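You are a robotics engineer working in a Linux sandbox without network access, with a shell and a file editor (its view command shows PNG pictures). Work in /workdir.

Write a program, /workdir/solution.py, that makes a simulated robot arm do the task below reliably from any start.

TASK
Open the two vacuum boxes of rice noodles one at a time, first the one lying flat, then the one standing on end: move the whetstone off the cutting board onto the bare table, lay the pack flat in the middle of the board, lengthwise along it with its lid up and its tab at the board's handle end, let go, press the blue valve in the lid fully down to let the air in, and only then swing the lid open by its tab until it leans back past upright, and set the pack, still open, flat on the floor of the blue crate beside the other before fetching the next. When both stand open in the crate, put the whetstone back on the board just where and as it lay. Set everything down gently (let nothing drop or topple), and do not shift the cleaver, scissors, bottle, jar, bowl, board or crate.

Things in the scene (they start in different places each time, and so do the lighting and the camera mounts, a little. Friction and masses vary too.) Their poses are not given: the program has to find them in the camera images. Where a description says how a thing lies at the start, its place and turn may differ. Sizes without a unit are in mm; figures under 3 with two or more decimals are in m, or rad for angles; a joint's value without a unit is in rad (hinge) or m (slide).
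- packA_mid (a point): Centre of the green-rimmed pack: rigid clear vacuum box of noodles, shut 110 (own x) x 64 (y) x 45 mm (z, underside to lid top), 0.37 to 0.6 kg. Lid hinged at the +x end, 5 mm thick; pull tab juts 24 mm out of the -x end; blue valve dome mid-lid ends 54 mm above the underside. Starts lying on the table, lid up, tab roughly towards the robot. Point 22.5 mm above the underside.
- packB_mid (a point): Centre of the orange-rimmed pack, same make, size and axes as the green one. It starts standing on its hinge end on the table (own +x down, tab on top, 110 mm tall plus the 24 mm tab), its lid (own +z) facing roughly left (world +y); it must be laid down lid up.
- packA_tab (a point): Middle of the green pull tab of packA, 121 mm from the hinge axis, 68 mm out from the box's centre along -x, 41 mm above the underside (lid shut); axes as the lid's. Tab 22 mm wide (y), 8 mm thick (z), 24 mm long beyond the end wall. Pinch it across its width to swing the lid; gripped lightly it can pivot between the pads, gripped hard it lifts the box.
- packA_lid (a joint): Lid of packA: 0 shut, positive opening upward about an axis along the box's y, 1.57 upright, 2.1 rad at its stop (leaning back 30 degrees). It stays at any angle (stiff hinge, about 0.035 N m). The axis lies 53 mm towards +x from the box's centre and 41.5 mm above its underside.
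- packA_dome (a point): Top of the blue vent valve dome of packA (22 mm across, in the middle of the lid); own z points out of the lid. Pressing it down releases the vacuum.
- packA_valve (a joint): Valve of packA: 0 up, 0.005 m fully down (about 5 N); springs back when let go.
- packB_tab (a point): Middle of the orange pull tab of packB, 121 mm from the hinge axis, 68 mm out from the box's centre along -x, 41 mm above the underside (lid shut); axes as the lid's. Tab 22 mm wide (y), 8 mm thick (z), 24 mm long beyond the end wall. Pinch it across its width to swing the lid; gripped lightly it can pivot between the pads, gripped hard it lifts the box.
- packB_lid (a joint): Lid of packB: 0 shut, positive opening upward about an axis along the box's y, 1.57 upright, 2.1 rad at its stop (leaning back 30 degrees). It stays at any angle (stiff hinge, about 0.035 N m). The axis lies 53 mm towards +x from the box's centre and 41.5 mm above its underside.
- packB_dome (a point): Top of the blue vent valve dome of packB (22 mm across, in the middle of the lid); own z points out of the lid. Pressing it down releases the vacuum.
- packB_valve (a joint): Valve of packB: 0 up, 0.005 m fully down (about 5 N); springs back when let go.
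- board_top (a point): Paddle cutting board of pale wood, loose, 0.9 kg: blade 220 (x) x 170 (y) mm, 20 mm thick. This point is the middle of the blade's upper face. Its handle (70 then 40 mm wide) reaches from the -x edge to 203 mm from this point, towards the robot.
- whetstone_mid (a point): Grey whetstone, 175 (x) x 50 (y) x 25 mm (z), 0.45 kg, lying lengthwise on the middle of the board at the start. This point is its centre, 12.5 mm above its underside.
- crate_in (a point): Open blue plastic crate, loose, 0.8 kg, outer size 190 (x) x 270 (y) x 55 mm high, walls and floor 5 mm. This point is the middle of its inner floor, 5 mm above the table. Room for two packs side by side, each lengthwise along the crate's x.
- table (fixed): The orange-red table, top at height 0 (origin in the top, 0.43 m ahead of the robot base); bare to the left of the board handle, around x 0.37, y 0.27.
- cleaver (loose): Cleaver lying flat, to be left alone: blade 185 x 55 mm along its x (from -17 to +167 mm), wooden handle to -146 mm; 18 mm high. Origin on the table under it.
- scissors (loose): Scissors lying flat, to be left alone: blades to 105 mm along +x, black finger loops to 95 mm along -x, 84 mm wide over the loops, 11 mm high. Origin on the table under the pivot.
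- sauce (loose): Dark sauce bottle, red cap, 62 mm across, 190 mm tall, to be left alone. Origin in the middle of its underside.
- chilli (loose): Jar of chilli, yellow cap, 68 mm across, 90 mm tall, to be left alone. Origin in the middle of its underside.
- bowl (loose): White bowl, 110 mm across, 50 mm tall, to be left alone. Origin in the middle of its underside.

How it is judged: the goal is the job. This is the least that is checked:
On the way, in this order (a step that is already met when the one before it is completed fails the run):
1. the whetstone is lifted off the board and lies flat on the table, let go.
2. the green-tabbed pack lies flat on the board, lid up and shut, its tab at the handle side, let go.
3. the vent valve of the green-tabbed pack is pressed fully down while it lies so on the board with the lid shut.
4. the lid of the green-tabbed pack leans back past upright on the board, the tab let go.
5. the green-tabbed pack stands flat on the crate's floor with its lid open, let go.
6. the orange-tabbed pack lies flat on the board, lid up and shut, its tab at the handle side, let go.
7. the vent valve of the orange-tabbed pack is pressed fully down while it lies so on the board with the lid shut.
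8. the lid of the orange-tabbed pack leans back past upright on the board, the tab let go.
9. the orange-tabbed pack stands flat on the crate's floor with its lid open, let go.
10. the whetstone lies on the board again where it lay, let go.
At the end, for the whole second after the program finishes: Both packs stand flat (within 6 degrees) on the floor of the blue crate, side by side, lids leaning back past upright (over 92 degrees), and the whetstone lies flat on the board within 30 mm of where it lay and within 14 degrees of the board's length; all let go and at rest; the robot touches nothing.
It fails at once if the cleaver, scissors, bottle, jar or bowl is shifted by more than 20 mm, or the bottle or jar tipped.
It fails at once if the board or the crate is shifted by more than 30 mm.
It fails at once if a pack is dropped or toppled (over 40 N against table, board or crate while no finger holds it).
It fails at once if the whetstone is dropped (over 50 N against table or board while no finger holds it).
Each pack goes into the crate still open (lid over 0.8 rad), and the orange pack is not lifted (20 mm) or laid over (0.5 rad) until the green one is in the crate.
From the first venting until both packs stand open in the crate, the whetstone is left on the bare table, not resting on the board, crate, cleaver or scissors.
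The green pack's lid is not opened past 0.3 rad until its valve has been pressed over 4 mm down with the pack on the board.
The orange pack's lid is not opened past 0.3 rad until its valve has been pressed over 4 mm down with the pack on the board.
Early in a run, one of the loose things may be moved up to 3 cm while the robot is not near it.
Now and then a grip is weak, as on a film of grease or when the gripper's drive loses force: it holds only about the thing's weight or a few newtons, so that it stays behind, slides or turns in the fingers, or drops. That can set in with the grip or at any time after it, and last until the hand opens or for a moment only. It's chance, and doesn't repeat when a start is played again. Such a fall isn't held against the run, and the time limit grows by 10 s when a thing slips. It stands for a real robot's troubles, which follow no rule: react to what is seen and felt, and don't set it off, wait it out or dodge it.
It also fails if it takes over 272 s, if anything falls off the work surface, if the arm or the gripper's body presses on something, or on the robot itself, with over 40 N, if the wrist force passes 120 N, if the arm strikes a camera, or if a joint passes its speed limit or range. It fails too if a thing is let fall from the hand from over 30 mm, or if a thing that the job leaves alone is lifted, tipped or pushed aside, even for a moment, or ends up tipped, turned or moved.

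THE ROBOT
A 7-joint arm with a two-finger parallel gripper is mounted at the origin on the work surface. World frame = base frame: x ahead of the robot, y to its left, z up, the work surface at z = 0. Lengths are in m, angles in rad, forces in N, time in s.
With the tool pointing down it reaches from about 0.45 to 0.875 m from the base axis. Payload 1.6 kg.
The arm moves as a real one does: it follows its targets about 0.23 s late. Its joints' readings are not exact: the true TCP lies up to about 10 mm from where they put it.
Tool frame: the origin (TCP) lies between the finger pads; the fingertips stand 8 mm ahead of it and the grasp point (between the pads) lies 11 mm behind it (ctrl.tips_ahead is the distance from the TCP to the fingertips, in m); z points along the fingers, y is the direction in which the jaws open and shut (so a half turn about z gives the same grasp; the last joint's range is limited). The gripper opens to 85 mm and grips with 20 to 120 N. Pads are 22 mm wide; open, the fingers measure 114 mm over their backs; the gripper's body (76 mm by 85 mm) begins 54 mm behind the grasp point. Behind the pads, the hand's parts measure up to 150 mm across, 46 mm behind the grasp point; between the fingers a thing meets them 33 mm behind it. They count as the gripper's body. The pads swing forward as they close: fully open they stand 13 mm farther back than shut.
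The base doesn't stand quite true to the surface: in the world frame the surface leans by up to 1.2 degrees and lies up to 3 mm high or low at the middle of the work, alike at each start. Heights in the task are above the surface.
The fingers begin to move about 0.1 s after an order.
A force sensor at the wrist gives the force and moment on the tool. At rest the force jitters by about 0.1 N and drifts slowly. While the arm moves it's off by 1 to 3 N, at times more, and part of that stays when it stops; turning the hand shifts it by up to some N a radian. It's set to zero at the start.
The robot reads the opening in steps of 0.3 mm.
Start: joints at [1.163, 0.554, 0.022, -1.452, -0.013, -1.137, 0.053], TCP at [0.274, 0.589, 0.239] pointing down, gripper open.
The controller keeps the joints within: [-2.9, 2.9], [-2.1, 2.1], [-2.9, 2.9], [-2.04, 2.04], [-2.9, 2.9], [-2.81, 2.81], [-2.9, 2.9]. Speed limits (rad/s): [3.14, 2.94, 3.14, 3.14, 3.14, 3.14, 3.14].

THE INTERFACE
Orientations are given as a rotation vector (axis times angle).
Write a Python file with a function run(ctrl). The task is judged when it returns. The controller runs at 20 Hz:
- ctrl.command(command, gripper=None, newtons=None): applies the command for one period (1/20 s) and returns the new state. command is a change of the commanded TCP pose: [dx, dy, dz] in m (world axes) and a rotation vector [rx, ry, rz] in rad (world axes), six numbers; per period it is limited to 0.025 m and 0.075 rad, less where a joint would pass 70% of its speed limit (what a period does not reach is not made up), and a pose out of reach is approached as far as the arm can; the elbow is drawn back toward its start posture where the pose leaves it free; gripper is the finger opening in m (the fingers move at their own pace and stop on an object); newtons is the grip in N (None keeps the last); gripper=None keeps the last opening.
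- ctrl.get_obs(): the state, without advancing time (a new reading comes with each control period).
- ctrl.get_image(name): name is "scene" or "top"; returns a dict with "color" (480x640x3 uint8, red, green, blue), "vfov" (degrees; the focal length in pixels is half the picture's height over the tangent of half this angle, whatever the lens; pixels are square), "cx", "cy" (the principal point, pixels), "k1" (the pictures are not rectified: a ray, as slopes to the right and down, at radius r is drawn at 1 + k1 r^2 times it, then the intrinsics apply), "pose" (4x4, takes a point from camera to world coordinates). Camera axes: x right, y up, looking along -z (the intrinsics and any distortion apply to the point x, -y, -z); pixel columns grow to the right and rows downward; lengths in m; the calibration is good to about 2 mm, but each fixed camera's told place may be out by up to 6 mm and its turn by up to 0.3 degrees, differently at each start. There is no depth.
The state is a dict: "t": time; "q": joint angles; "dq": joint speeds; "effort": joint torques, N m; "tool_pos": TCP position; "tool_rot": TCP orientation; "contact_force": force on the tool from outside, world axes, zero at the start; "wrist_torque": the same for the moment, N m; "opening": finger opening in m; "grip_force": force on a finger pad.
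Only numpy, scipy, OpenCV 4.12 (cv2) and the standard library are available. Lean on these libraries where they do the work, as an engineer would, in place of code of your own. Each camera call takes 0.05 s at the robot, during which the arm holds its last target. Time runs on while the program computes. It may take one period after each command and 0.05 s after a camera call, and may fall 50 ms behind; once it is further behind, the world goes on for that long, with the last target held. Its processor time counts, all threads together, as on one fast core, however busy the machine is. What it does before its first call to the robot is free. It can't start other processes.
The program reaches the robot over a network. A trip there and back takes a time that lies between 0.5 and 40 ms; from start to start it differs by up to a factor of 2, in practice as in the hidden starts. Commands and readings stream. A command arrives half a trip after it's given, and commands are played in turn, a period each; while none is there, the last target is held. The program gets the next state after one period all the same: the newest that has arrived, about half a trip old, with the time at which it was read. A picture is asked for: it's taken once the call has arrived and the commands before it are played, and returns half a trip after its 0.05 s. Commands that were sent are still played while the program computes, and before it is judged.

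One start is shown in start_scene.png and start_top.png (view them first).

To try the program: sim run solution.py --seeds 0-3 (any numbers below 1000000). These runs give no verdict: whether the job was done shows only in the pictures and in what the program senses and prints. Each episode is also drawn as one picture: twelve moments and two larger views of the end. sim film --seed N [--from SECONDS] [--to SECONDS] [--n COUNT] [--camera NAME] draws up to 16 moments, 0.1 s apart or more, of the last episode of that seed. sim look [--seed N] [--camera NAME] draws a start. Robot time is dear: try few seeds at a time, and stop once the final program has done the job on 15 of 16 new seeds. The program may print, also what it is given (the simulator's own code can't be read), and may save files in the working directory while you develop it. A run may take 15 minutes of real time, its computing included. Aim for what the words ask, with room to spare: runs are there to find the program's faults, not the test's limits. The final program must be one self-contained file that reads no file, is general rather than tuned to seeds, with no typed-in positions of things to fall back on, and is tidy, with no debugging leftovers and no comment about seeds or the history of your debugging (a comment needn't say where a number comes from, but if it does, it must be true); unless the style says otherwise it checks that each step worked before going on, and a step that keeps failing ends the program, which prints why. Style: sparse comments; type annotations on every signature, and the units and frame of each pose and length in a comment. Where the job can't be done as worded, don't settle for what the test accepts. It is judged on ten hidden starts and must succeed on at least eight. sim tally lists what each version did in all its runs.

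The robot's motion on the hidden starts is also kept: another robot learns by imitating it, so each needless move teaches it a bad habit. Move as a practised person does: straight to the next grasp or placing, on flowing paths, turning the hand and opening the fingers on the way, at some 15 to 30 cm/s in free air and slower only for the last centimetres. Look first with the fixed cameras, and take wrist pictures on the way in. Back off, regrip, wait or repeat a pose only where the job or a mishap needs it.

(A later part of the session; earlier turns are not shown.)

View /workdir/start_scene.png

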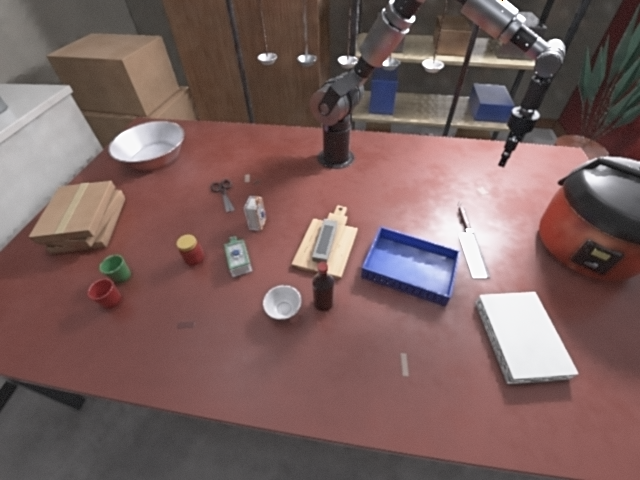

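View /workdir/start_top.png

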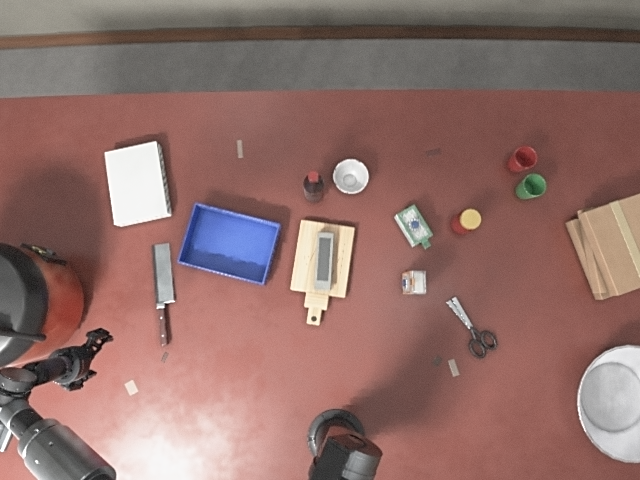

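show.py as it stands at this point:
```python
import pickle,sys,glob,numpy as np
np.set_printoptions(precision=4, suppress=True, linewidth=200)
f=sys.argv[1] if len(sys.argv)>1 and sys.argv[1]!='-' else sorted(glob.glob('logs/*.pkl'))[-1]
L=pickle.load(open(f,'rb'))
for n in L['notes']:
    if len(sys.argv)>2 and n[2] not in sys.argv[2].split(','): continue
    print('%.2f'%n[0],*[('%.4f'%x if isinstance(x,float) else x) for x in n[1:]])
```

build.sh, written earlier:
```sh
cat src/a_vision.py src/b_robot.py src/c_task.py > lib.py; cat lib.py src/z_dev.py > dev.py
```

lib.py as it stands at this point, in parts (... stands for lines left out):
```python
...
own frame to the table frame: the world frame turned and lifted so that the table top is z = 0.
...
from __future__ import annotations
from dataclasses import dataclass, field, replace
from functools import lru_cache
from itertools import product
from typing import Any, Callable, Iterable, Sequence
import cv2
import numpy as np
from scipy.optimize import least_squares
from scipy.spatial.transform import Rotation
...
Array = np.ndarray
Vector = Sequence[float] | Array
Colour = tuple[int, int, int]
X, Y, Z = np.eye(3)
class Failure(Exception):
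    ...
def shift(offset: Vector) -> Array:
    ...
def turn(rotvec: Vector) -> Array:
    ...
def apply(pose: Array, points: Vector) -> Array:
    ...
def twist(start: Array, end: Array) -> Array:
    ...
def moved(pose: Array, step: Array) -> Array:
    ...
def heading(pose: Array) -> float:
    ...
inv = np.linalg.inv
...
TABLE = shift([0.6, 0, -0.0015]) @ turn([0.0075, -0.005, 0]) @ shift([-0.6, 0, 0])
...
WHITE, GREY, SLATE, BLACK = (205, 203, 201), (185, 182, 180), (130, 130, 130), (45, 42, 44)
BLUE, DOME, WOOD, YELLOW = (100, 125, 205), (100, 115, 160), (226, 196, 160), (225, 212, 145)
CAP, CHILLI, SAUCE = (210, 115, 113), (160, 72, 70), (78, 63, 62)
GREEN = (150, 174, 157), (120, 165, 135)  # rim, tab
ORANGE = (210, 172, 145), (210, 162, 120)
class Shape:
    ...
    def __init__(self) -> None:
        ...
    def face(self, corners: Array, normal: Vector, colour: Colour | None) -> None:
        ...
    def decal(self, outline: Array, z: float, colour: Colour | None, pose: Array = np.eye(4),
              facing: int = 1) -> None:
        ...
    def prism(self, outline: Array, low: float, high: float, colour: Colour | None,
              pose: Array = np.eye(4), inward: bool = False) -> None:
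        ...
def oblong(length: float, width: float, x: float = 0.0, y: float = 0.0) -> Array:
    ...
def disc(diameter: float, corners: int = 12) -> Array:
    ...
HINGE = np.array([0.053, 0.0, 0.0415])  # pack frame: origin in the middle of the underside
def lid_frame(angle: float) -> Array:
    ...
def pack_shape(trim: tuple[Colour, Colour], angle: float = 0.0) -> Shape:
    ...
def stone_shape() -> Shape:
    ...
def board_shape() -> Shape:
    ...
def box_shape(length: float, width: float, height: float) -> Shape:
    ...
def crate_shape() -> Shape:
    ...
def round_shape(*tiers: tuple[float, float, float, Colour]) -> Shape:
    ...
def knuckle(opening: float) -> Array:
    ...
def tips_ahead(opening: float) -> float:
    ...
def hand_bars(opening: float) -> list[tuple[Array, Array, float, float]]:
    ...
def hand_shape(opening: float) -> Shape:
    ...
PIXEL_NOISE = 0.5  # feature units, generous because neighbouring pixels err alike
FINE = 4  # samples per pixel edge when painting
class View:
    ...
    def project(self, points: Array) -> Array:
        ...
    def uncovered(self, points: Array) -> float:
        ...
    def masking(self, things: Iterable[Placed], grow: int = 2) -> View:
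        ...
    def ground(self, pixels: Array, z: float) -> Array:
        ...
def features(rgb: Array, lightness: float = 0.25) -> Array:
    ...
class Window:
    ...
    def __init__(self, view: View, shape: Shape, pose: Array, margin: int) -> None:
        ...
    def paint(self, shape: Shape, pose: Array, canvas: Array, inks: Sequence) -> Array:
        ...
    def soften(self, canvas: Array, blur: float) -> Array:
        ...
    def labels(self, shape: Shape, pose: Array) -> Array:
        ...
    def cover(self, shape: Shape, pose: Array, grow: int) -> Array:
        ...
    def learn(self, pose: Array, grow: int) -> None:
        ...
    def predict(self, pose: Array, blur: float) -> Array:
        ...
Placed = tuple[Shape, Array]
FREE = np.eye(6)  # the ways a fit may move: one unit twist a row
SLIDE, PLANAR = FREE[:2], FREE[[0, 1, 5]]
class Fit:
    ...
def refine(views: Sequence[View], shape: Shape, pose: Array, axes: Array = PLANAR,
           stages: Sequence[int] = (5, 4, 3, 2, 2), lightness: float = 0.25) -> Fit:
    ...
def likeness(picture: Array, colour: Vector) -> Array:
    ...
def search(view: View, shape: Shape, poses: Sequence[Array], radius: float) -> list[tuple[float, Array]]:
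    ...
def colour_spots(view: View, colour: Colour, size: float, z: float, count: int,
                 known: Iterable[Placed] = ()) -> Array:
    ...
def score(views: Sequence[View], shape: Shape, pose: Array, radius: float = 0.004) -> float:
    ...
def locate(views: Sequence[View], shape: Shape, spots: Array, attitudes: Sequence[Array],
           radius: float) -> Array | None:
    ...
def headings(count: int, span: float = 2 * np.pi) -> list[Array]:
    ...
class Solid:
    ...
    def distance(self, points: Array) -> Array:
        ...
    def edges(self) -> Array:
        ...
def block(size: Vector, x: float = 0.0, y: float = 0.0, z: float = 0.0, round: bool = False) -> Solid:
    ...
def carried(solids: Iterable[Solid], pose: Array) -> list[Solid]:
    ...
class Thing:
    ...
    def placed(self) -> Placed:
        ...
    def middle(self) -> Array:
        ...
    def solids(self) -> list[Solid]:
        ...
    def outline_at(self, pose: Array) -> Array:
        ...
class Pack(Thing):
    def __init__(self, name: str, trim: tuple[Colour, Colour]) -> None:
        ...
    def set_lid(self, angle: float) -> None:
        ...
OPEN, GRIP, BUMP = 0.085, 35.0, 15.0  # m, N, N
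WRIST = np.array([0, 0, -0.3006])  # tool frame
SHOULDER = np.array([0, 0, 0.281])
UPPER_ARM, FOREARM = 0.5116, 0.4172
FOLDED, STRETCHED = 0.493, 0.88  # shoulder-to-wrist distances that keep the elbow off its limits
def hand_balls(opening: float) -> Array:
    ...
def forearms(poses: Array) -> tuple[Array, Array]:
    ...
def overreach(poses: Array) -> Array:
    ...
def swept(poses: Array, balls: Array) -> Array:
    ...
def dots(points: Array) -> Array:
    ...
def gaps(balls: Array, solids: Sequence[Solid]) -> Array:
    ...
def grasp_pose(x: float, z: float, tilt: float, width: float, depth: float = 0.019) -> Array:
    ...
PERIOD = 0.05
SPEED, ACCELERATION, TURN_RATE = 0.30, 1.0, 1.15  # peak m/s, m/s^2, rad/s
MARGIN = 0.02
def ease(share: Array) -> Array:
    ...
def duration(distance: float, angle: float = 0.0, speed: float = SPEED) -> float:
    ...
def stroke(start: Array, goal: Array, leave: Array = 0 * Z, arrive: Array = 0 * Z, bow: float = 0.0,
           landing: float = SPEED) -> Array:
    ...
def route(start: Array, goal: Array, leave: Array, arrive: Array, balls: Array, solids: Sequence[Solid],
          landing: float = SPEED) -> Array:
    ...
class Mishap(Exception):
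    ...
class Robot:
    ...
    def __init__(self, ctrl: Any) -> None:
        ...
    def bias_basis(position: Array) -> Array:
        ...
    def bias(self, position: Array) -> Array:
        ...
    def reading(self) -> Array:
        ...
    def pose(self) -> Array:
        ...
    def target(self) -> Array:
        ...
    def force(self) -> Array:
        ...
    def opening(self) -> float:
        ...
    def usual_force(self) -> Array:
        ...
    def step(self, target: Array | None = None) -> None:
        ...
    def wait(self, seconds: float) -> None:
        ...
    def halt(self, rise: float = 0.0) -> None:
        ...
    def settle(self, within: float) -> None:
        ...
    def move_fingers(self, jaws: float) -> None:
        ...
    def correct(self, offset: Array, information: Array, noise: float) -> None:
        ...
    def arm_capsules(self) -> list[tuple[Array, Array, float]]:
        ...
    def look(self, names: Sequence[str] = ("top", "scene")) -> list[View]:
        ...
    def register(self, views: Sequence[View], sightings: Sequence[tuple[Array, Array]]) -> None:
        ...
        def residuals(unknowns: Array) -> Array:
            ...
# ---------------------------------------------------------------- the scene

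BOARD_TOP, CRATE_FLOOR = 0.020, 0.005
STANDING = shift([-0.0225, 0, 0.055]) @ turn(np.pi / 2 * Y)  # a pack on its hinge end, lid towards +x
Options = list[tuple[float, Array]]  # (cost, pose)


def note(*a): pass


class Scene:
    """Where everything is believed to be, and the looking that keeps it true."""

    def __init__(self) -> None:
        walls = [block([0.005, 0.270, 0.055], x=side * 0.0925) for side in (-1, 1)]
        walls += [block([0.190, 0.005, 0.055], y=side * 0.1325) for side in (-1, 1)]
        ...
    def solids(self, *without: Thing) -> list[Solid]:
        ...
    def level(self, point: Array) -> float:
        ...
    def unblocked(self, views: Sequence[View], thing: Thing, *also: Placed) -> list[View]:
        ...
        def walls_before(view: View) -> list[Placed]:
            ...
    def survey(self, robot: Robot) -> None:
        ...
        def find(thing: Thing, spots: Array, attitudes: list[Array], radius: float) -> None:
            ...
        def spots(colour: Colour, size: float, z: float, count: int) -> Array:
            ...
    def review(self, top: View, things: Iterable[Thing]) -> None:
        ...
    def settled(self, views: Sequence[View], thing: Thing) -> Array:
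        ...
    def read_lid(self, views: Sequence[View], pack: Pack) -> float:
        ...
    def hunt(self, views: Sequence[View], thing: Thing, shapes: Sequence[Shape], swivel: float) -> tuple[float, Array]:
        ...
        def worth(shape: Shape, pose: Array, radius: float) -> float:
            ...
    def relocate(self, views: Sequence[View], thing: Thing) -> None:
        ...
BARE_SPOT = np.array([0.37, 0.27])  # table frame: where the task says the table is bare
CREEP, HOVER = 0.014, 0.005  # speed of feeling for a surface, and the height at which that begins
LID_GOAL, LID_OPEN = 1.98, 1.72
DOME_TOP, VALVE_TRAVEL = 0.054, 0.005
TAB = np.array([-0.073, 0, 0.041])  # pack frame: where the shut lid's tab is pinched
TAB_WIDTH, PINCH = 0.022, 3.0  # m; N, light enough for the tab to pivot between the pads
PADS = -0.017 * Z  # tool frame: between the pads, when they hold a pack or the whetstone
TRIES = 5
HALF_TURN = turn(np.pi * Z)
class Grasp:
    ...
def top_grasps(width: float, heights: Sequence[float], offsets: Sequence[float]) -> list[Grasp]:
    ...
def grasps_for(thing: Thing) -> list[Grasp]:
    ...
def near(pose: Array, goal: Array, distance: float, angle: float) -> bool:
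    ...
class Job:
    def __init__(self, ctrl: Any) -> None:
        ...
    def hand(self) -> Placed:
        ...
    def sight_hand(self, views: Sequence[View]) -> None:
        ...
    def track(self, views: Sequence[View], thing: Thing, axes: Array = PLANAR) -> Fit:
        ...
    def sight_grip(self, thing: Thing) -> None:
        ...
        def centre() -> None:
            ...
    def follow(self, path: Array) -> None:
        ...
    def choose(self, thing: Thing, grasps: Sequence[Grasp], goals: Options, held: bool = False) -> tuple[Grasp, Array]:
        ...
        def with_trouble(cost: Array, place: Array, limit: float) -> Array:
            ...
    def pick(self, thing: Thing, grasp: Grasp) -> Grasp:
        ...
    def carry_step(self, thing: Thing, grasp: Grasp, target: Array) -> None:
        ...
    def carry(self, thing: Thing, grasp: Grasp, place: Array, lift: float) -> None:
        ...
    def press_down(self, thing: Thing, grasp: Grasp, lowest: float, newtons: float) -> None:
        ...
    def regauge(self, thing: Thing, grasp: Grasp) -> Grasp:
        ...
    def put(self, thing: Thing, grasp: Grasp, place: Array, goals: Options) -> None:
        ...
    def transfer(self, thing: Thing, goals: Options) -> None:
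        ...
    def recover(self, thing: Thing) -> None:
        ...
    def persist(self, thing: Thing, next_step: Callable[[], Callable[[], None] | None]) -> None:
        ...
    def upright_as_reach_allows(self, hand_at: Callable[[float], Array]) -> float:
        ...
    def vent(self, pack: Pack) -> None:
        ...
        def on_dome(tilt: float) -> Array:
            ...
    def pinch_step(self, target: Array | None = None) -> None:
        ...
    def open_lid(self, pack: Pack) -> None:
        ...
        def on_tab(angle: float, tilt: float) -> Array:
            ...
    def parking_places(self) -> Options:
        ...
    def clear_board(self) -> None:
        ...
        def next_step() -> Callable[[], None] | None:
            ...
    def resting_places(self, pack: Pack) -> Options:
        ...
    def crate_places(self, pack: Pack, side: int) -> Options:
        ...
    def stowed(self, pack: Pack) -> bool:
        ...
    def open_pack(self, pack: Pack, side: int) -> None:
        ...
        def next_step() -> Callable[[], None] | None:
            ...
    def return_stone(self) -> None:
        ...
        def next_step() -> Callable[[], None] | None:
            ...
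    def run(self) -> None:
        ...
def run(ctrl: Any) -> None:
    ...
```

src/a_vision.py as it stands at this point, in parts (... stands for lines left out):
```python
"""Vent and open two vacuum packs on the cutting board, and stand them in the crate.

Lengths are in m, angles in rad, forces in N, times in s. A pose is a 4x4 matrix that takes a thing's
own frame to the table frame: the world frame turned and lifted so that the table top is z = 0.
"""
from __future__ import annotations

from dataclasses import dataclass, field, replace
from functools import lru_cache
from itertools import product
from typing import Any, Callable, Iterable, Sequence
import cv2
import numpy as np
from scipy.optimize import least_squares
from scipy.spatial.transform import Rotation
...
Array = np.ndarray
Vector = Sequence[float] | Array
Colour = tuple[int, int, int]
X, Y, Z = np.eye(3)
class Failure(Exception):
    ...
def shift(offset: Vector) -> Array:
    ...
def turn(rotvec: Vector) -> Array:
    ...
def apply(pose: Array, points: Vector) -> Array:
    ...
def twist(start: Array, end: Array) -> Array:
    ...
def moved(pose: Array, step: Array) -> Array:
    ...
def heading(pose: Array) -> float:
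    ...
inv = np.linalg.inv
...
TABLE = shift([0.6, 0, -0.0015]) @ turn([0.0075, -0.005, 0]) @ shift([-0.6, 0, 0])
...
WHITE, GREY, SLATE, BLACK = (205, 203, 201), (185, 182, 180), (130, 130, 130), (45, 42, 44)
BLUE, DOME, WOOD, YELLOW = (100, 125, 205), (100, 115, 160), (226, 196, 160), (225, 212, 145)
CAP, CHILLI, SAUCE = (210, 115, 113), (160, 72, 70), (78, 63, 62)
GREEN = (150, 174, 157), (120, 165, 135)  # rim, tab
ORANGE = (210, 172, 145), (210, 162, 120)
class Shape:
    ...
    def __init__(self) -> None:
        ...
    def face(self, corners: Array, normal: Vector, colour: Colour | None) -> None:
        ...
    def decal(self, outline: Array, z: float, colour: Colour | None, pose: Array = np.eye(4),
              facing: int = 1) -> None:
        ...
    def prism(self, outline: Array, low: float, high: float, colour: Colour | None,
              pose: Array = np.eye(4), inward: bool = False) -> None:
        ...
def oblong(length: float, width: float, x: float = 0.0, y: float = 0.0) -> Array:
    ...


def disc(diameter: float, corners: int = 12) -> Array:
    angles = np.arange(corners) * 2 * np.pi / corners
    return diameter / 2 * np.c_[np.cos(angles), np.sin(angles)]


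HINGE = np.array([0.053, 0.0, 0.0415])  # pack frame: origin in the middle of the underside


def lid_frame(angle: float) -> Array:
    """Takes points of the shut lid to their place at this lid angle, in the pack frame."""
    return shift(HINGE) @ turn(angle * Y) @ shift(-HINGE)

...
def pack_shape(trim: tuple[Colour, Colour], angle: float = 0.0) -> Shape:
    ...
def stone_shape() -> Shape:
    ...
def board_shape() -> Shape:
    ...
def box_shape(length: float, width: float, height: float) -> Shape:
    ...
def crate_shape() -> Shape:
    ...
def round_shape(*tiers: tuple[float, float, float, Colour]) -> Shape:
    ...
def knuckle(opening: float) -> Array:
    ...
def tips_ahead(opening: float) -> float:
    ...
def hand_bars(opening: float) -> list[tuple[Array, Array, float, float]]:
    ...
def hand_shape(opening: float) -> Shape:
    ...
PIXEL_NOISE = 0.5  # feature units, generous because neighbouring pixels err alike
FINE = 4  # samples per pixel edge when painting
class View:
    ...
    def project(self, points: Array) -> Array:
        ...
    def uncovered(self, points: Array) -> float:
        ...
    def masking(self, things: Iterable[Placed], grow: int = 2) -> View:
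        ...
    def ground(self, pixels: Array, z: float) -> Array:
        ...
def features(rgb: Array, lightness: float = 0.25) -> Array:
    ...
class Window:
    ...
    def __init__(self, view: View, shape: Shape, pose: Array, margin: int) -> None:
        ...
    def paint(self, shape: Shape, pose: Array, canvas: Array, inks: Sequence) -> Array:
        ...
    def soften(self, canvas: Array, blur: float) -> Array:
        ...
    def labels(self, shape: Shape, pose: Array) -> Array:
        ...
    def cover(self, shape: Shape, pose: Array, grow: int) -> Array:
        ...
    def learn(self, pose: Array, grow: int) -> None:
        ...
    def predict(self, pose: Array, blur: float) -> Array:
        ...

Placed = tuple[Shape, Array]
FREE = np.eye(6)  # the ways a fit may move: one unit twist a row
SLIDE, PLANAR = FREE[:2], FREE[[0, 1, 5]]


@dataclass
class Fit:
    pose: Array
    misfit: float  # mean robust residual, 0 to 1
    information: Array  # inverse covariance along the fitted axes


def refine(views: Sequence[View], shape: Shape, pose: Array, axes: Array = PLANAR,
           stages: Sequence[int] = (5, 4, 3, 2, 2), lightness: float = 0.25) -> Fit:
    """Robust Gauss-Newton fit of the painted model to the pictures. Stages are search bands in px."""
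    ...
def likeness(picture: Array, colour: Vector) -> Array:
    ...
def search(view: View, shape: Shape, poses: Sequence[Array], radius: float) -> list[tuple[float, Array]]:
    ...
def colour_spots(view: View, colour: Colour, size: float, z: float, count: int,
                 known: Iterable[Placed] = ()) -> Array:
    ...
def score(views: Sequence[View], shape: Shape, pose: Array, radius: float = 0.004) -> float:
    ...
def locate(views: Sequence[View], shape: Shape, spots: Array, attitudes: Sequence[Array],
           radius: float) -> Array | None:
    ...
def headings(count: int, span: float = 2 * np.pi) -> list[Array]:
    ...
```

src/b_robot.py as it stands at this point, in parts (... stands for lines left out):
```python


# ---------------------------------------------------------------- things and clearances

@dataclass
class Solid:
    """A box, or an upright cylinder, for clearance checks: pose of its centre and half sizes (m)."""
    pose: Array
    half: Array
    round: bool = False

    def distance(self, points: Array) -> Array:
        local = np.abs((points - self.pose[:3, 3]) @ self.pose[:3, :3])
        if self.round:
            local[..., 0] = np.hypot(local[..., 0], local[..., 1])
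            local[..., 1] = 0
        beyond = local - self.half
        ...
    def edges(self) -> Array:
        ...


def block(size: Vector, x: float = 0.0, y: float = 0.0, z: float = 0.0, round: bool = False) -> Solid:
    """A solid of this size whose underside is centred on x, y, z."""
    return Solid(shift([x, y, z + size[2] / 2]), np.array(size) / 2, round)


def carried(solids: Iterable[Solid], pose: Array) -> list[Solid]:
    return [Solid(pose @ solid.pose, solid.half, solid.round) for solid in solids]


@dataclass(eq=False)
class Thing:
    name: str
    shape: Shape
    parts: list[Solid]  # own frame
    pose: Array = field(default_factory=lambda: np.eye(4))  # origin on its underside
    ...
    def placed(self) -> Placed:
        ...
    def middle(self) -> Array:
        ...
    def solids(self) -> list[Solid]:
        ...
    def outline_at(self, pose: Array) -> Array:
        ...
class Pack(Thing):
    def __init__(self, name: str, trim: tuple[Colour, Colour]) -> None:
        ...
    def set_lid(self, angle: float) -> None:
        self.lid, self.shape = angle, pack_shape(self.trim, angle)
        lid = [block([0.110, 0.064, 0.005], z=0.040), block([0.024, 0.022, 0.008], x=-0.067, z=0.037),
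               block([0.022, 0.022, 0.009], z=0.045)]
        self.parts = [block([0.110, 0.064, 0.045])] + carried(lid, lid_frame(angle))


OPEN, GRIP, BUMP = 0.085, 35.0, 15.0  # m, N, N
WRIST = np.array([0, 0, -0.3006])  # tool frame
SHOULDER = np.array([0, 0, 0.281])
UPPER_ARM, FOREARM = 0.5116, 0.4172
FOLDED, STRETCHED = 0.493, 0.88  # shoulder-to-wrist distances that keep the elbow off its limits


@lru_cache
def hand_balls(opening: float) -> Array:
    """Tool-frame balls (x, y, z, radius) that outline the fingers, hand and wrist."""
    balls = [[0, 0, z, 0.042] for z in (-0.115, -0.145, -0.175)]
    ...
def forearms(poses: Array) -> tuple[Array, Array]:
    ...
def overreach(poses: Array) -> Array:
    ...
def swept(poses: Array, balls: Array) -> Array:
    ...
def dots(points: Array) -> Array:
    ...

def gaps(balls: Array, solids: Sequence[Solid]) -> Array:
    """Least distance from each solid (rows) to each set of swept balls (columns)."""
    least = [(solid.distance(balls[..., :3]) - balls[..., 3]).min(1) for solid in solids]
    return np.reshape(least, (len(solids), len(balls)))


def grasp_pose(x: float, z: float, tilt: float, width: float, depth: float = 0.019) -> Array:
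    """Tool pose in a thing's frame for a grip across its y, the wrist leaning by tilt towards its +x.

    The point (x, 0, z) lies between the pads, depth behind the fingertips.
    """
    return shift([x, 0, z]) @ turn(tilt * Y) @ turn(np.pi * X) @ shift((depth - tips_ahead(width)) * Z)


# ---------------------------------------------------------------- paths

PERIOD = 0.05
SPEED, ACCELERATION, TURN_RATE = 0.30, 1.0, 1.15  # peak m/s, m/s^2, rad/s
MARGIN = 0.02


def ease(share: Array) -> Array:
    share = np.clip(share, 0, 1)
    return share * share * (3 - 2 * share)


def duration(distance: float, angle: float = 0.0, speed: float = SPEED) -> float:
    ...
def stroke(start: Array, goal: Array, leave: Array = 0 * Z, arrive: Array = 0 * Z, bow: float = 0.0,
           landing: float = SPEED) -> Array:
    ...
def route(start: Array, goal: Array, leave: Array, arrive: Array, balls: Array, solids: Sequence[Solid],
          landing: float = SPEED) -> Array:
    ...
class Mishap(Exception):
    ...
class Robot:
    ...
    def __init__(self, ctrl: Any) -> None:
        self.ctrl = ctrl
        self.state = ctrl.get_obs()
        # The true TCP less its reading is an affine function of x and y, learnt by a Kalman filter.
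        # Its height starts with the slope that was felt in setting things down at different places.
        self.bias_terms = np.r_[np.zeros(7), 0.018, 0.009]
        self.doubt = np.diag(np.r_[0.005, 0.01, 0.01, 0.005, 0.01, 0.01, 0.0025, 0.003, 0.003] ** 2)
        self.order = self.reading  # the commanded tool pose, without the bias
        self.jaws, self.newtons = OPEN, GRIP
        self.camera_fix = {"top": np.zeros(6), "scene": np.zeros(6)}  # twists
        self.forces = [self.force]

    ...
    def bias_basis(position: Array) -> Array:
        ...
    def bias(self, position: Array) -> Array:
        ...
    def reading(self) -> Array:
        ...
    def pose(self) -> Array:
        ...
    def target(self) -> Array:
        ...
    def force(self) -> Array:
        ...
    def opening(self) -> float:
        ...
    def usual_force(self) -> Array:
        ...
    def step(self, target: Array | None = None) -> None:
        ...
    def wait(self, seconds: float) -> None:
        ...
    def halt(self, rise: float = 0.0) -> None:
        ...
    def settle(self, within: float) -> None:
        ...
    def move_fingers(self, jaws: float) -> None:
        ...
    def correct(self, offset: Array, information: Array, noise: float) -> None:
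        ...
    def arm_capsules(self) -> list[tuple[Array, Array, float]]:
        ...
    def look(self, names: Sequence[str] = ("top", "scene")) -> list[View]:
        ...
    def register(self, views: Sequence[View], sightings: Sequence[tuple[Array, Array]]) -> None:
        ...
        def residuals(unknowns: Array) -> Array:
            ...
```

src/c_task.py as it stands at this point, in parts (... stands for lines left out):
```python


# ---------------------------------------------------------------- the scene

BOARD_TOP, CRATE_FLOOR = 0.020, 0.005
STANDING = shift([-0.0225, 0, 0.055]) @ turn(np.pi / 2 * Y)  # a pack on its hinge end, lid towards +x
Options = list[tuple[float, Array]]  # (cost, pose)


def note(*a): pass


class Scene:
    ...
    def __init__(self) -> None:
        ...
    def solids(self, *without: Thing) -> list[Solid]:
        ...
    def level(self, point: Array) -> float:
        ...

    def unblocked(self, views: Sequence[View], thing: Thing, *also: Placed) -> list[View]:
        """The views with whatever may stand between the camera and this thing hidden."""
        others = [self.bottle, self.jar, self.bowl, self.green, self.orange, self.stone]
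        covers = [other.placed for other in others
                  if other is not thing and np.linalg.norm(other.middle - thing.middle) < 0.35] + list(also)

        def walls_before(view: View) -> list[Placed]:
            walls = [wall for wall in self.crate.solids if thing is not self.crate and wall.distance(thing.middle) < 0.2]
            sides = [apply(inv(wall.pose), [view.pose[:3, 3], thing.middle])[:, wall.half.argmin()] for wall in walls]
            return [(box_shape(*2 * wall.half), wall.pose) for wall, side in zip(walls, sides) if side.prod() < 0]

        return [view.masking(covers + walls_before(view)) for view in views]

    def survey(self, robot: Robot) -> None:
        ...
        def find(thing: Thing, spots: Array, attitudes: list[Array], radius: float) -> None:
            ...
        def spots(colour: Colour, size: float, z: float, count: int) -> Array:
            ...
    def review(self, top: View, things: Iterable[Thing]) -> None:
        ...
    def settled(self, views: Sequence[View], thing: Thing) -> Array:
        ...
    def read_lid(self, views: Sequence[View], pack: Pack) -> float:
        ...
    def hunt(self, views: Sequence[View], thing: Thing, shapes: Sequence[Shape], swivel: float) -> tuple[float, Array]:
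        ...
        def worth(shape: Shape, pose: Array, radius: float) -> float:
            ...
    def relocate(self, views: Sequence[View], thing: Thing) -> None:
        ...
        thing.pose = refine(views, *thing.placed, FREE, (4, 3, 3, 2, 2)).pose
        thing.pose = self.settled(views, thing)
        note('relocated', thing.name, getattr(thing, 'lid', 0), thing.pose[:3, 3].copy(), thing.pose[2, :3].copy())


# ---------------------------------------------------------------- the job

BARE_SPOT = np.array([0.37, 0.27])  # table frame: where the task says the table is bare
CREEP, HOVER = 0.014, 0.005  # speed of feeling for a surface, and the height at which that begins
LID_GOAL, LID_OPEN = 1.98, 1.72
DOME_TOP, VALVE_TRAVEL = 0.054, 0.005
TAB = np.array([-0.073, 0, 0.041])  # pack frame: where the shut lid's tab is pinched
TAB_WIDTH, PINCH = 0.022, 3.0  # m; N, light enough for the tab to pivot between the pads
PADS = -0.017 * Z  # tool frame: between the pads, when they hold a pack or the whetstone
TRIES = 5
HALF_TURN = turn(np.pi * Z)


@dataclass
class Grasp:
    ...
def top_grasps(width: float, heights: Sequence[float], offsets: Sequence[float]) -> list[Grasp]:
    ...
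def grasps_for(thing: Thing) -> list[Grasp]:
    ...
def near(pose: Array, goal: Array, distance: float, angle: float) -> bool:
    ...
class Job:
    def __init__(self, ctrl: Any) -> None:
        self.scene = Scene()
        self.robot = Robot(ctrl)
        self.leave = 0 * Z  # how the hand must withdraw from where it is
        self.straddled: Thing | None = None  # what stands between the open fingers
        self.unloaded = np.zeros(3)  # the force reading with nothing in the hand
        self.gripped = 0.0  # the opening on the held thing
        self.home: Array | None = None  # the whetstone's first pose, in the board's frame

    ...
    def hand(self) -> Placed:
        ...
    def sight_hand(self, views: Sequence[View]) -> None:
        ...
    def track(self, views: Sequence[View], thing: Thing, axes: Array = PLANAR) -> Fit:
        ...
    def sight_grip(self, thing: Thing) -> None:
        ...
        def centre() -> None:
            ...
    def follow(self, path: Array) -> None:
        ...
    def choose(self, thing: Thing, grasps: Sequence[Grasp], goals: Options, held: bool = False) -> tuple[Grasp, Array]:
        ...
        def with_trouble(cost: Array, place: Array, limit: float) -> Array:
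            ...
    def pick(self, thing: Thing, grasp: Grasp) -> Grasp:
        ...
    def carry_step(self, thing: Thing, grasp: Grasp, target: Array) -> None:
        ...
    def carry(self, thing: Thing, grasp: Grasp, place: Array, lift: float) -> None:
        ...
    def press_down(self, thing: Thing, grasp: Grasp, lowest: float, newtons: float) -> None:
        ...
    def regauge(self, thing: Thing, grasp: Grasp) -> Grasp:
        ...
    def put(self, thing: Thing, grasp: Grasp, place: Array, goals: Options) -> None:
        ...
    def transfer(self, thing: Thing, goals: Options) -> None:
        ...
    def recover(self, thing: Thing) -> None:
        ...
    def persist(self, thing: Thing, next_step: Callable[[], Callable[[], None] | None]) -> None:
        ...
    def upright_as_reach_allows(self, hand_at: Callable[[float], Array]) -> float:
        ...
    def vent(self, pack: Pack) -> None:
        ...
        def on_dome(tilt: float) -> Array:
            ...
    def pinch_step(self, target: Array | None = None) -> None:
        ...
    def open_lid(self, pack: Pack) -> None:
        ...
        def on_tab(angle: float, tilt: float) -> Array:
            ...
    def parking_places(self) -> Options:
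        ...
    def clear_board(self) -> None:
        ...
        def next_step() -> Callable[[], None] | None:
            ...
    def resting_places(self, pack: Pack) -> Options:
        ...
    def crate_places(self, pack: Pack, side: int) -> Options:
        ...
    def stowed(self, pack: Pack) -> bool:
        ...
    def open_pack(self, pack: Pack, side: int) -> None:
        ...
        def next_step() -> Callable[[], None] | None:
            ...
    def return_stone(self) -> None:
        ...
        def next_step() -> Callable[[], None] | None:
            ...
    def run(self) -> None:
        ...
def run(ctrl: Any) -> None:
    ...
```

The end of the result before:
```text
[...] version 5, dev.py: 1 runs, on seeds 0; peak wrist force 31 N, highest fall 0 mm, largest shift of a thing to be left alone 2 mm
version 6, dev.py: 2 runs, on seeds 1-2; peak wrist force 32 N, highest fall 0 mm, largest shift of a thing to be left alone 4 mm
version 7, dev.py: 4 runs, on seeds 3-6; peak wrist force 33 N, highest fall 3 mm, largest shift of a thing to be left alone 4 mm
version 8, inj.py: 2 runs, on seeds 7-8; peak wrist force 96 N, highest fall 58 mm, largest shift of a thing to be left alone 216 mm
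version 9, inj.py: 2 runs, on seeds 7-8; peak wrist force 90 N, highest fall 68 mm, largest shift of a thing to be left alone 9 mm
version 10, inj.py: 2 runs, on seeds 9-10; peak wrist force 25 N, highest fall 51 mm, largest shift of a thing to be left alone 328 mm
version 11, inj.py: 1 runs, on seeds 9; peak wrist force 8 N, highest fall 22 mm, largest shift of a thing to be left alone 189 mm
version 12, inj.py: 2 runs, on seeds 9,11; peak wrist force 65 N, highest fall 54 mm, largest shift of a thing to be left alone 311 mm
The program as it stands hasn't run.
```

```bash
cd /workdir && cat > mk.py <<'EOF'
import re
s=open('lib.py').read()
s=s.replace("def note(*a): pass\n\n\n","")
s=''.join(l for l in s.splitlines(True) if not re.match(r'\s*(if under_way: )?note\(',l))
open('solution.py','w').write(s)
import ast
t=ast.parse(s)
for n in ast.walk(t):
    if isinstance(n,ast.FunctionDef):
        if n.returns is None or any(a.annotation is None and a.arg!='self' for a in n.args.args+([n.args.vararg] if n.args.vararg else [])): print('unannotated',n.name)
words=re.findall(r'[A-Za-z_]\w*',s)
from collections import Counter
c=Counter(words)
for n in ast.walk(t):
    nm=[n.name] if isinstance(n,(ast.FunctionDef,ast.ClassDef)) else [n.id] if isinstance(n,ast.Name) else [n.attr] if isinstance(n,ast.Attribute) and isinstance(n.ctx,ast.Store) else [a.name for a in n.names] if isinstance(n,ast.ImportFrom) else []
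    for x in nm:
        if c[x]==1 and (not isinstance(n,ast.Name) or isinstance(n.ctx,ast.Store)): print('once',x)
for i,l in enumerate(s.splitlines(),1):
    if len(l)>120: print('long',i,l)
print('note' in words, len(s.splitlines()))
EOF
python3 mk.py; OMP_NUM_THREADS=1 timeout 3000 python3 fake.py $(seq 0 15) 2>&1 | tail -40
```

```text
once annotations
long 882             walls = [wall for wall in self.crate.solids if thing is not self.crate and wall.distance(thing.middle) < 0.2]
long 1212         for pose in route(start, goal, lift * Z, descent * Z, balls, self.scene.solids(thing), max(0.08, 1.25 * descent)):
False 1499
   choose 0.10s orange pack
seed 0 51.05 2.1 whe c0.17 t0.16 y-0.3 | gre c0.01 t-0.00 y-0.4 | gre c0.14 t-0.00 y-0.2 | ora c1.80 t-0.50 y1.2 | ora c0.64 t-0.00 y-0.4 | ora c0.22 t-0.00 y-0.2 | whe c0.12 t0.16 y-0.4 [2.04 1.01 1.25 2.24] 1.91 0.0000
seed 1 50.2 1.9 whe c0.11 t0.08 y0.0 | gre c0.03 t-0.00 y0.1 | gre c0.05 t-0.00 y0.0 | ora c1.58 t-0.80 y1.3 | ora c0.48 t-0.00 y0.1 | ora c0.13 t-0.00 y0.0 | whe c0.06 t0.08 y0.0 [2.02 1.06 1.14 2.59] 1.56 0.0000
   choose 0.08s orange pack
seed 2 52.3 2.0 whe c0.19 t0.16 y-0.3 | gre c0.03 t-0.00 y-0.2 | gre c0.04 t-0.00 y-0.2 | ora c2.64 t-1.55 y1.7 | ora c0.76 t-0.00 y-0.2 | ora c0.13 t-0.00 y-0.2 | whe c0.10 t0.16 y-0.3 [2.04 0.94 1.72 2.73] 1.92 0.0000
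seed 3 53.9 2.1 whe c0.15 t0.16 y-0.3 | gre c0.13 t0.08 y-0.2 | gre c0.13 t0.08 y-0.1 | ora c1.70 t-0.88 y1.1 | ora c0.57 t0.08 y-0.2 | ora c0.21 t0.08 y-0.1 | whe c0.10 t0.16 y-0.3 [2.04 1.11 1.14 2.67] 1.74 0.0000
seed 4 51.55 2.1 whe c0.14 t0.16 y-0.3 | gre c0.08 t-0.00 y-0.2 | gre c0.11 t-0.00 y-0.1 | ora c1.63 t-0.80 y1.3 | ora c0.60 t-0.00 y-0.2 | ora c0.19 t-0.00 y-0.1 | whe c0.10 t0.16 y-0.3 [2.02 1.04 1.14 2.59] 1.58 0.0000
   choose 0.09s orange pack
seed 5 51.15 2.0 whe c0.14 t0.16 y-0.3 | gre c0.01 t-0.00 y-0.2 | gre c0.05 t-0.00 y-0.2 | ora c1.90 t-1.25 y1.4 | ora c0.64 t-0.00 y-0.2 | ora c0.13 t-0.00 y-0.2 | whe c0.10 t0.16 y-0.3 [2.04 1.12 1.34 2.77] 1.43 0.0000
seed 6 51.85 2.0 whe c0.23 t0.16 y-0.3 | gre c0.21 t-0.00 y-0.2 | gre c0.11 t-0.00 y0.0 | ora c1.73 t-0.95 y1.2 | ora c0.56 t-0.00 y-0.2 | ora c0.20 t-0.00 y0.0 | whe c0.13 t0.16 y-0.2 [2.04 1.13 1.14 2.71] 1.55 0.0000
seed 7 52.8 2.0 whe c0.21 t0.24 y-0.3 | gre c0.14 t0.08 y-0.2 | gre c0.28 t0.08 y0.2 | ora c1.93 t-1.33 y1.5 | ora c0.73 t0.08 y-0.2 | ora c0.36 t0.08 y0.2 | whe c0.17 t0.24 y-0.3 [2.04 0.99 1.47 2.75] 1.11 0.0000
seed 8 50.3 1.9 whe c0.11 t0.16 y0.0 | gre c0.17 t0.08 y-0.0 | gre c0.12 t0.08 y-0.1 | ora c1.61 t-0.80 y1.4 | ora c0.61 t0.08 y-0.0 | ora c0.20 t0.08 y-0.1 | whe c0.10 t0.16 y-0.0 [2.04 0.99 1.14 2.59] 1.5 0.0000
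seed 9 51.95 2.0 whe c0.23 t0.16 y0.3 | gre c0.19 t-0.00 y0.1 | gre c0.05 t-0.00 y0.0 | ora c1.80 t-1.18 y1.4 | ora c0.52 t-0.00 y0.1 | ora c0.13 t-0.00 y0.0 | whe c0.16 t0.16 y0.1 [2.04 1.08 1.28 2.77] 1.29 0.0000
   choose 0.09s orange pack
seed 10 51.2 2.0 whe c0.26 t0.24 y0.0 | gre c0.04 t-0.00 y-0.2 | gre c0.09 t-0.00 y-0.1 | ora c1.66 t-0.80 y1.3 | ora c0.60 t-0.00 y-0.2 | ora c0.17 t-0.00 y-0.1 | whe c0.21 t0.24 y-0.2 [2.01 1.31 1.14 2.57] 1.57 0.0000
seed 11 51.6 1.9 whe c0.33 t0.32 y-0.3 | gre c0.17 t-0.00 y-0.3 | gre c0.25 t-0.00 y0.2 | ora c1.66 t-0.80 y1.3 | ora c0.64 t-0.00 y-0.3 | ora c0.33 t-0.00 y0.2 | whe c0.23 t0.32 y-0.4 [2.01 1.21 1.14 2.58] 1.5 0.0000
seed 12 52.6 2.0 whe c0.25 t0.24 y-0.3 | gre c0.16 t-0.00 y-0.4 | gre c0.23 t-0.00 y0.1 | ora c1.66 t-0.80 y1.2 | ora c0.64 t-0.00 y-0.4 | ora c0.32 t-0.00 y0.1 | whe c0.20 t0.24 y-0.4 [2.03 1.02 1.14 2.59] 1.51 0.0000
   choose 0.09s orange pack
seed 13 51.25 2.2 whe c0.15 t0.16 y-0.3 | gre c0.25 t-0.00 y-0.2 | gre c0.06 t-0.00 y-0.3 | ora c1.60 t-0.80 y1.1 | ora c0.52 t-0.00 y-0.2 | ora c0.14 t-0.00 y-0.3 | whe c0.10 t0.16 y-0.3 [2.02 1.14 1.15 2.57] 1.73 0.0000
seed 14 51.0 2.1 whe c0.24 t0.24 y0.0 | gre c0.12 t-0.00 y0.1 | gre c0.09 t-0.00 y-0.1 | ora c1.59 t-0.80 y1.4 | ora c0.52 t-0.00 y0.1 | ora c0.18 t-0.00 y-0.1 | whe c0.19 t0.24 y0.1 [2.01 0.99 1.14 2.58] 1.48 0.0000
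   choose 0.09s orange pack
seed 15 51.65 2.0 whe c0.32 t0.32 y-0.3 | gre c0.32 t-0.00 y-0.3 | gre c0.08 t-0.00 y-0.2 | ora c1.69 t-0.80 y1.3 | ora c0.64 t-0.00 y-0.3 | ora c0.16 t-0.00 y-0.2 | whe c0.21 t0.32 y-0.3 [2.   1.35 1.14 2.58] 1.58 0.0000
```

```bash
cd /workdir && python3 - <<'EOF'
def sub(f,pairs):
    s=open(f).read()
    for a,b in pairs:
        assert s.count(a)==1,(a,s.count(a))
        s=s.replace(a,b)
    open(f,'w').write(s)
sub('src/a_vision.py',[
("""Lengths are in m, angles in rad, forces in N, times in s. A pose is a 4x4 matrix that takes a thing's
own frame to the table frame: the world frame turned and lifted so that the table top is z = 0.
""","""Lengths are in m, angles in rad, forces in N, times in s. Unless a comment says otherwise, points and
vectors are in the table frame: the world frame turned and lifted so that the table top is z = 0.
A pose is a 4x4 matrix that takes a thing's own frame, or the tool frame, to the table frame.
"""),
("HINGE = np.array([0.053, 0.0, 0.0415])  # pack frame: origin","HINGE = np.array([0.053, 0.0, 0.0415])  # m, pack frame: origin"),
("""    pose: Array
    focal: float
    centre: Array
""","""    pose: Array  # camera frame to table frame
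    focal: float  # px
    centre: Array  # px
"""),
("""class Fit:
    pose: Array
""","""class Fit:
    pose: Array  # table frame
"""),
])
sub('src/b_robot.py',[
("    parts: list[Solid]  # own frame\n","    parts: list[Solid]  # m, own frame\n"),
("# origin on its underside","# table frame; own origin on its underside"),
("WRIST = np.array([0, 0, -0.3006])  # tool frame","WRIST = np.array([0, 0, -0.3006])  # m, tool frame"),
("SHOULDER = np.array([0, 0, 0.281])","SHOULDER = np.array([0, 0, 0.281])  # m, table frame"),
("UPPER_ARM, FOREARM = 0.5116, 0.4172","UPPER_ARM, FOREARM = 0.5116, 0.4172  # m"),
("# shoulder-to-wrist distances that keep","# m: shoulder-to-wrist distances that keep"),
("PERIOD = 0.05\n","PERIOD = 0.05  # s\n"),
("MARGIN = 0.02\n","MARGIN = 0.02  # m of clearance on the way\n"),
("# the commanded tool pose, without the bias","# table frame: the commanded tool pose, without the bias"),
("np.zeros(6)}  # twists","np.zeros(6)}  # twists (m, rad) in table axes"),
])
sub('src/c_task.py',[
("BOARD_TOP, CRATE_FLOOR = 0.020, 0.005\n","BOARD_TOP, CRATE_FLOOR = 0.020, 0.005  # m above the table\n"),
("# a pack on its hinge end, lid towards +x","# table frame: a pack on its hinge end, lid to +x"),
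("# (cost, pose)","# (cost, table-frame pose)"),
("""        def walls_before(view: View) -> list[Placed]:
            walls = [wall for wall in self.crate.solids if thing is not self.crate and wall.distance(thing.middle) < 0.2]
""","""        def walls_before(view: View) -> list[Placed]:
"""),
("""< 0.35] + list(also)

""","""< 0.35] + list(also)
        walls = [wall for wall in self.crate.solids if thing is not self.crate and wall.distance(thing.middle) < 0.2]

"""),
("# table frame: where the task says","# m, table frame: where the task says"),
("# speed of feeling for a surface, and the height at which that begins","# m/s when feeling for a surface; m above it where that begins"),
("LID_GOAL, LID_OPEN = 1.98, 1.72\n","LID_GOAL, LID_OPEN = 1.98, 1.72  # rad: aimed at; enough\n"),
("DOME_TOP, VALVE_TRAVEL = 0.054, 0.005\n","DOME_TOP, VALVE_TRAVEL = 0.054, 0.005  # m, along the pack's z\n"),
("# pack frame: where the shut","# m, pack frame: where the shut"),
("PADS = -0.017 * Z  # tool frame","PADS = -0.017 * Z  # m, tool frame"),
("    width: float\n    opening: float = OPEN  # on","    width: float  # m\n    opening: float = OPEN  # m, on"),
("# how the hand must withdraw","# m, table axes: how the hand must withdraw"),
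("# the force reading with nothing","# N: the force reading with nothing"),
("# the opening on the held thing","# m: the opening on the held thing"),
("        for pose in route(start, goal, lift * Z, descent * Z, balls, self.scene.solids(thing), max(0.08, 1.25 * descent)):\n",
"        landing = max(0.08, 1.25 * descent)  # m/s\n        for pose in route(start, goal, lift * Z, descent * Z, balls, self.scene.solids(thing), landing):\n"),
])
EOF
sh build.sh && python3 mk.py && time sim run dev.py --seeds 12-13; ls -t logs | head -2
```

```text
once annotations
False 1501
seed 12: ran (67.88 s, 1.95 s of it while the program computed)
  peaks (forces smoothed over 0.04 s; joint_speed as a share of its limit): {'wrist_N': 28.9, 'joint_speed': 0.44}
  printed:
    log /workdir/logs/1799231841_20338.pkl t 66.5667
seed 13: ran (68.11 s, 2.05 s of it while the program computed)
  peaks (forces smoothed over 0.04 s; joint_speed as a share of its limit): {'wrist_N': 29.01, 'joint_speed': 0.47}
  printed:
    log /workdir/logs/1799231841_20339.pkl t 66.75
seed 12 drawn, picture: /workdir/pics/film_36_12.png
seed 13 drawn, picture: /workdir/pics/film_36_13.png
2 run
1799231841_20338.pkl
1799231841_20339.pkl

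real	1m18.922s
user	0m0.018s
sys	0m0.014s
```

View /workdir/pics/film_36_12.png

```bash
cd /workdir && for l in 20338 20339; do python3 show.py logs/1799231841_$l.pkl lid,touch,pressed,contact,review,mishap,levelled | cut -c1-220; echo; done
```

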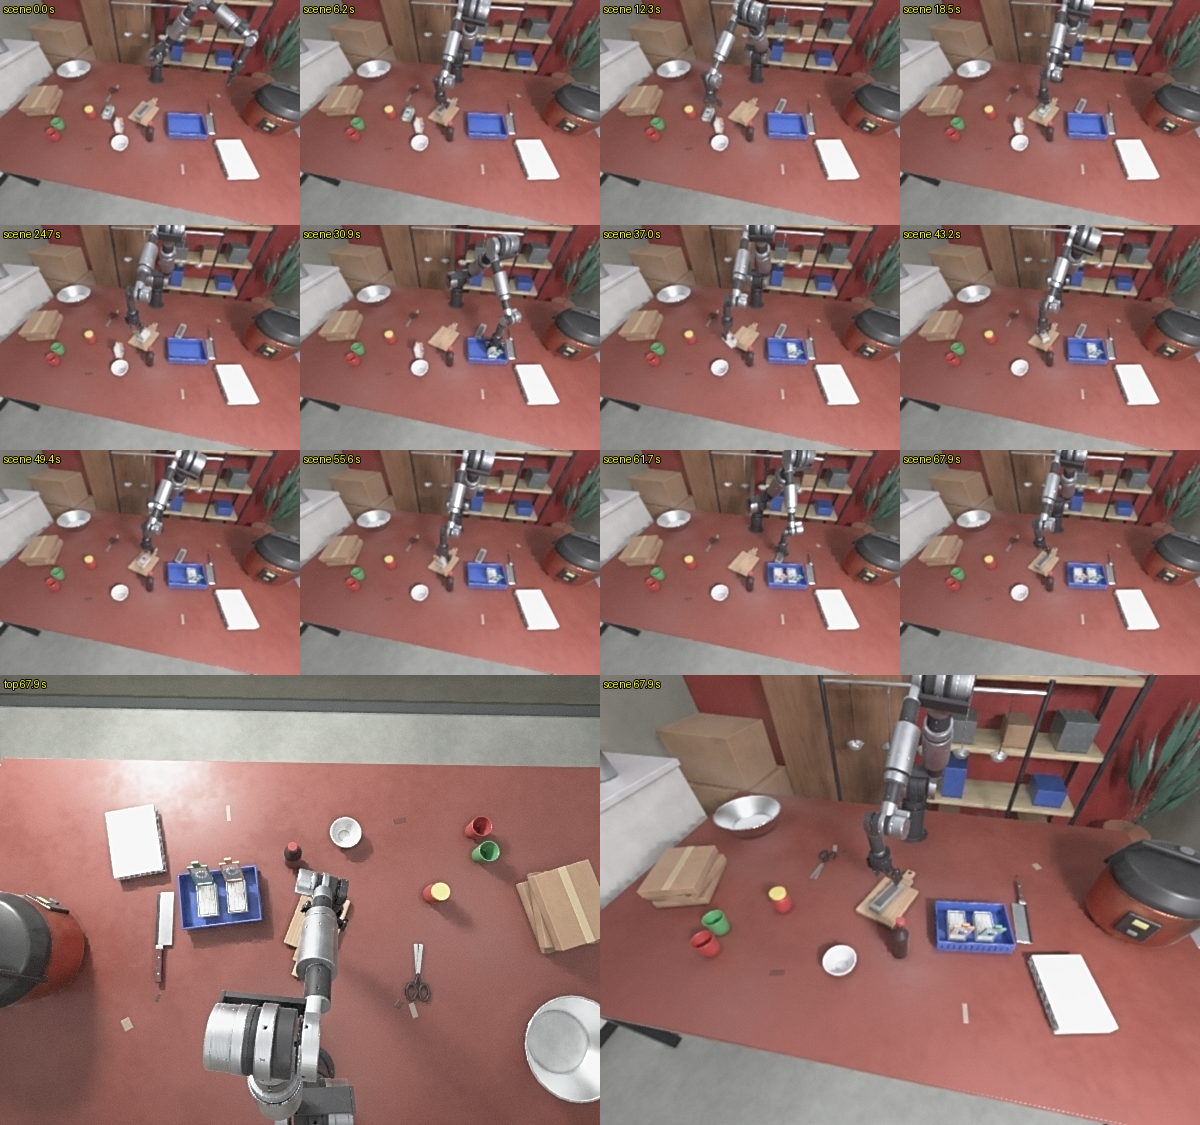

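```text
5.39 5 review green pack [0.0216 0.0087] [ 0.0201  0.0088 -0.004 ] 0.4099 0.1738
8.71 5 touch whetstone 0.0011
16.53 10 touch green pack 0.0015
19.52 12 pressed 0.0060 -0.0044 [-4.0387  2.2092 23.4691] [0.3725 0.8034 0.008 ]
26.66 16 lid green pack 1.9800 [0.31 0.13 0.12 0.11 0.1  0.1  0.1  0.1  0.1  0.11 0.11 0.12 0.13 0.19 0.28 0.21]
30.78 16 touch green pack 0.0004
31.08 18 lid green pack 1.9800 [ 0.32  0.04  0.01 -0.01 -0.05 -0.    0.06  0.07  0.09  0.1   0.1   0.1   0.11  0.1   0.29  0.2 ]
39.44 21 touch orange pack 0.0039
45.02 25 touch orange pack 0.0004
48.06 27 pressed 0.0059 -0.0050 [-4.8957  4.1786 26.3648] [0.7284 0.9573 0.0299]
55.10 31 lid orange pack 1.9800 [0.29 0.08 0.07 0.07 0.06 0.06 0.06 0.06 0.06 0.06 0.07 0.06 0.07 0.15 0.25 0.12]
58.65 31 touch orange pack 0.0005
58.95 33 lid orange pack 1.9800 [0.27 0.11 0.1  0.1  0.09 0.1  0.11 0.11 0.11 0.11 0.11 0.11 0.09 0.12 0.23 0.16]
64.98 36 touch whetstone -0.0008

5.42 5 review orange pack [ 0.0152 -0.0219] [ 0.0145 -0.0205  0.005 ] 0.1784 0.1026
9.19 5 touch whetstone 0.0011
16.41 10 touch green pack 0.0010
19.35 12 pressed 0.0058 -0.0042 [-5.1831  3.1604 23.7888] [ 0.4986  1.2332 -0.0095]
26.43 16 lid green pack 1.9800 [0.26 0.09 0.08 0.08 0.07 0.07 0.07 0.07 0.07 0.08 0.08 0.09 0.1  0.11 0.23 0.2 ]
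30.29 16 touch green pack 0.0004
30.59 18 lid green pack 1.9800 [0.32 0.09 0.08 0.08 0.08 0.09 0.09 0.09 0.09 0.1  0.16 0.14 0.1  0.14 0.3  0.19]
39.11 21 touch orange pack 0.0036
44.41 25 touch orange pack 0.0005
47.44 27 pressed 0.0057 -0.0048 [-6.1634  3.8479 28.2675] [ 0.6931  1.371  -0.0088]
54.48 31 lid orange pack 1.9800 [0.21 0.06 0.05 0.05 0.04 0.04 0.04 0.04 0.05 0.05 0.05 0.06 0.07 0.07 0.18 0.11]
57.85 31 touch orange pack 0.0003
58.15 33 lid orange pack 1.9800 [0.21 0.06 0.06 0.05 0.06 0.06 0.06 0.06 0.05 0.05 0.05 0.06 0.05 0.09 0.19 0.13]
65.16 36 touch whetstone -0.0008
```

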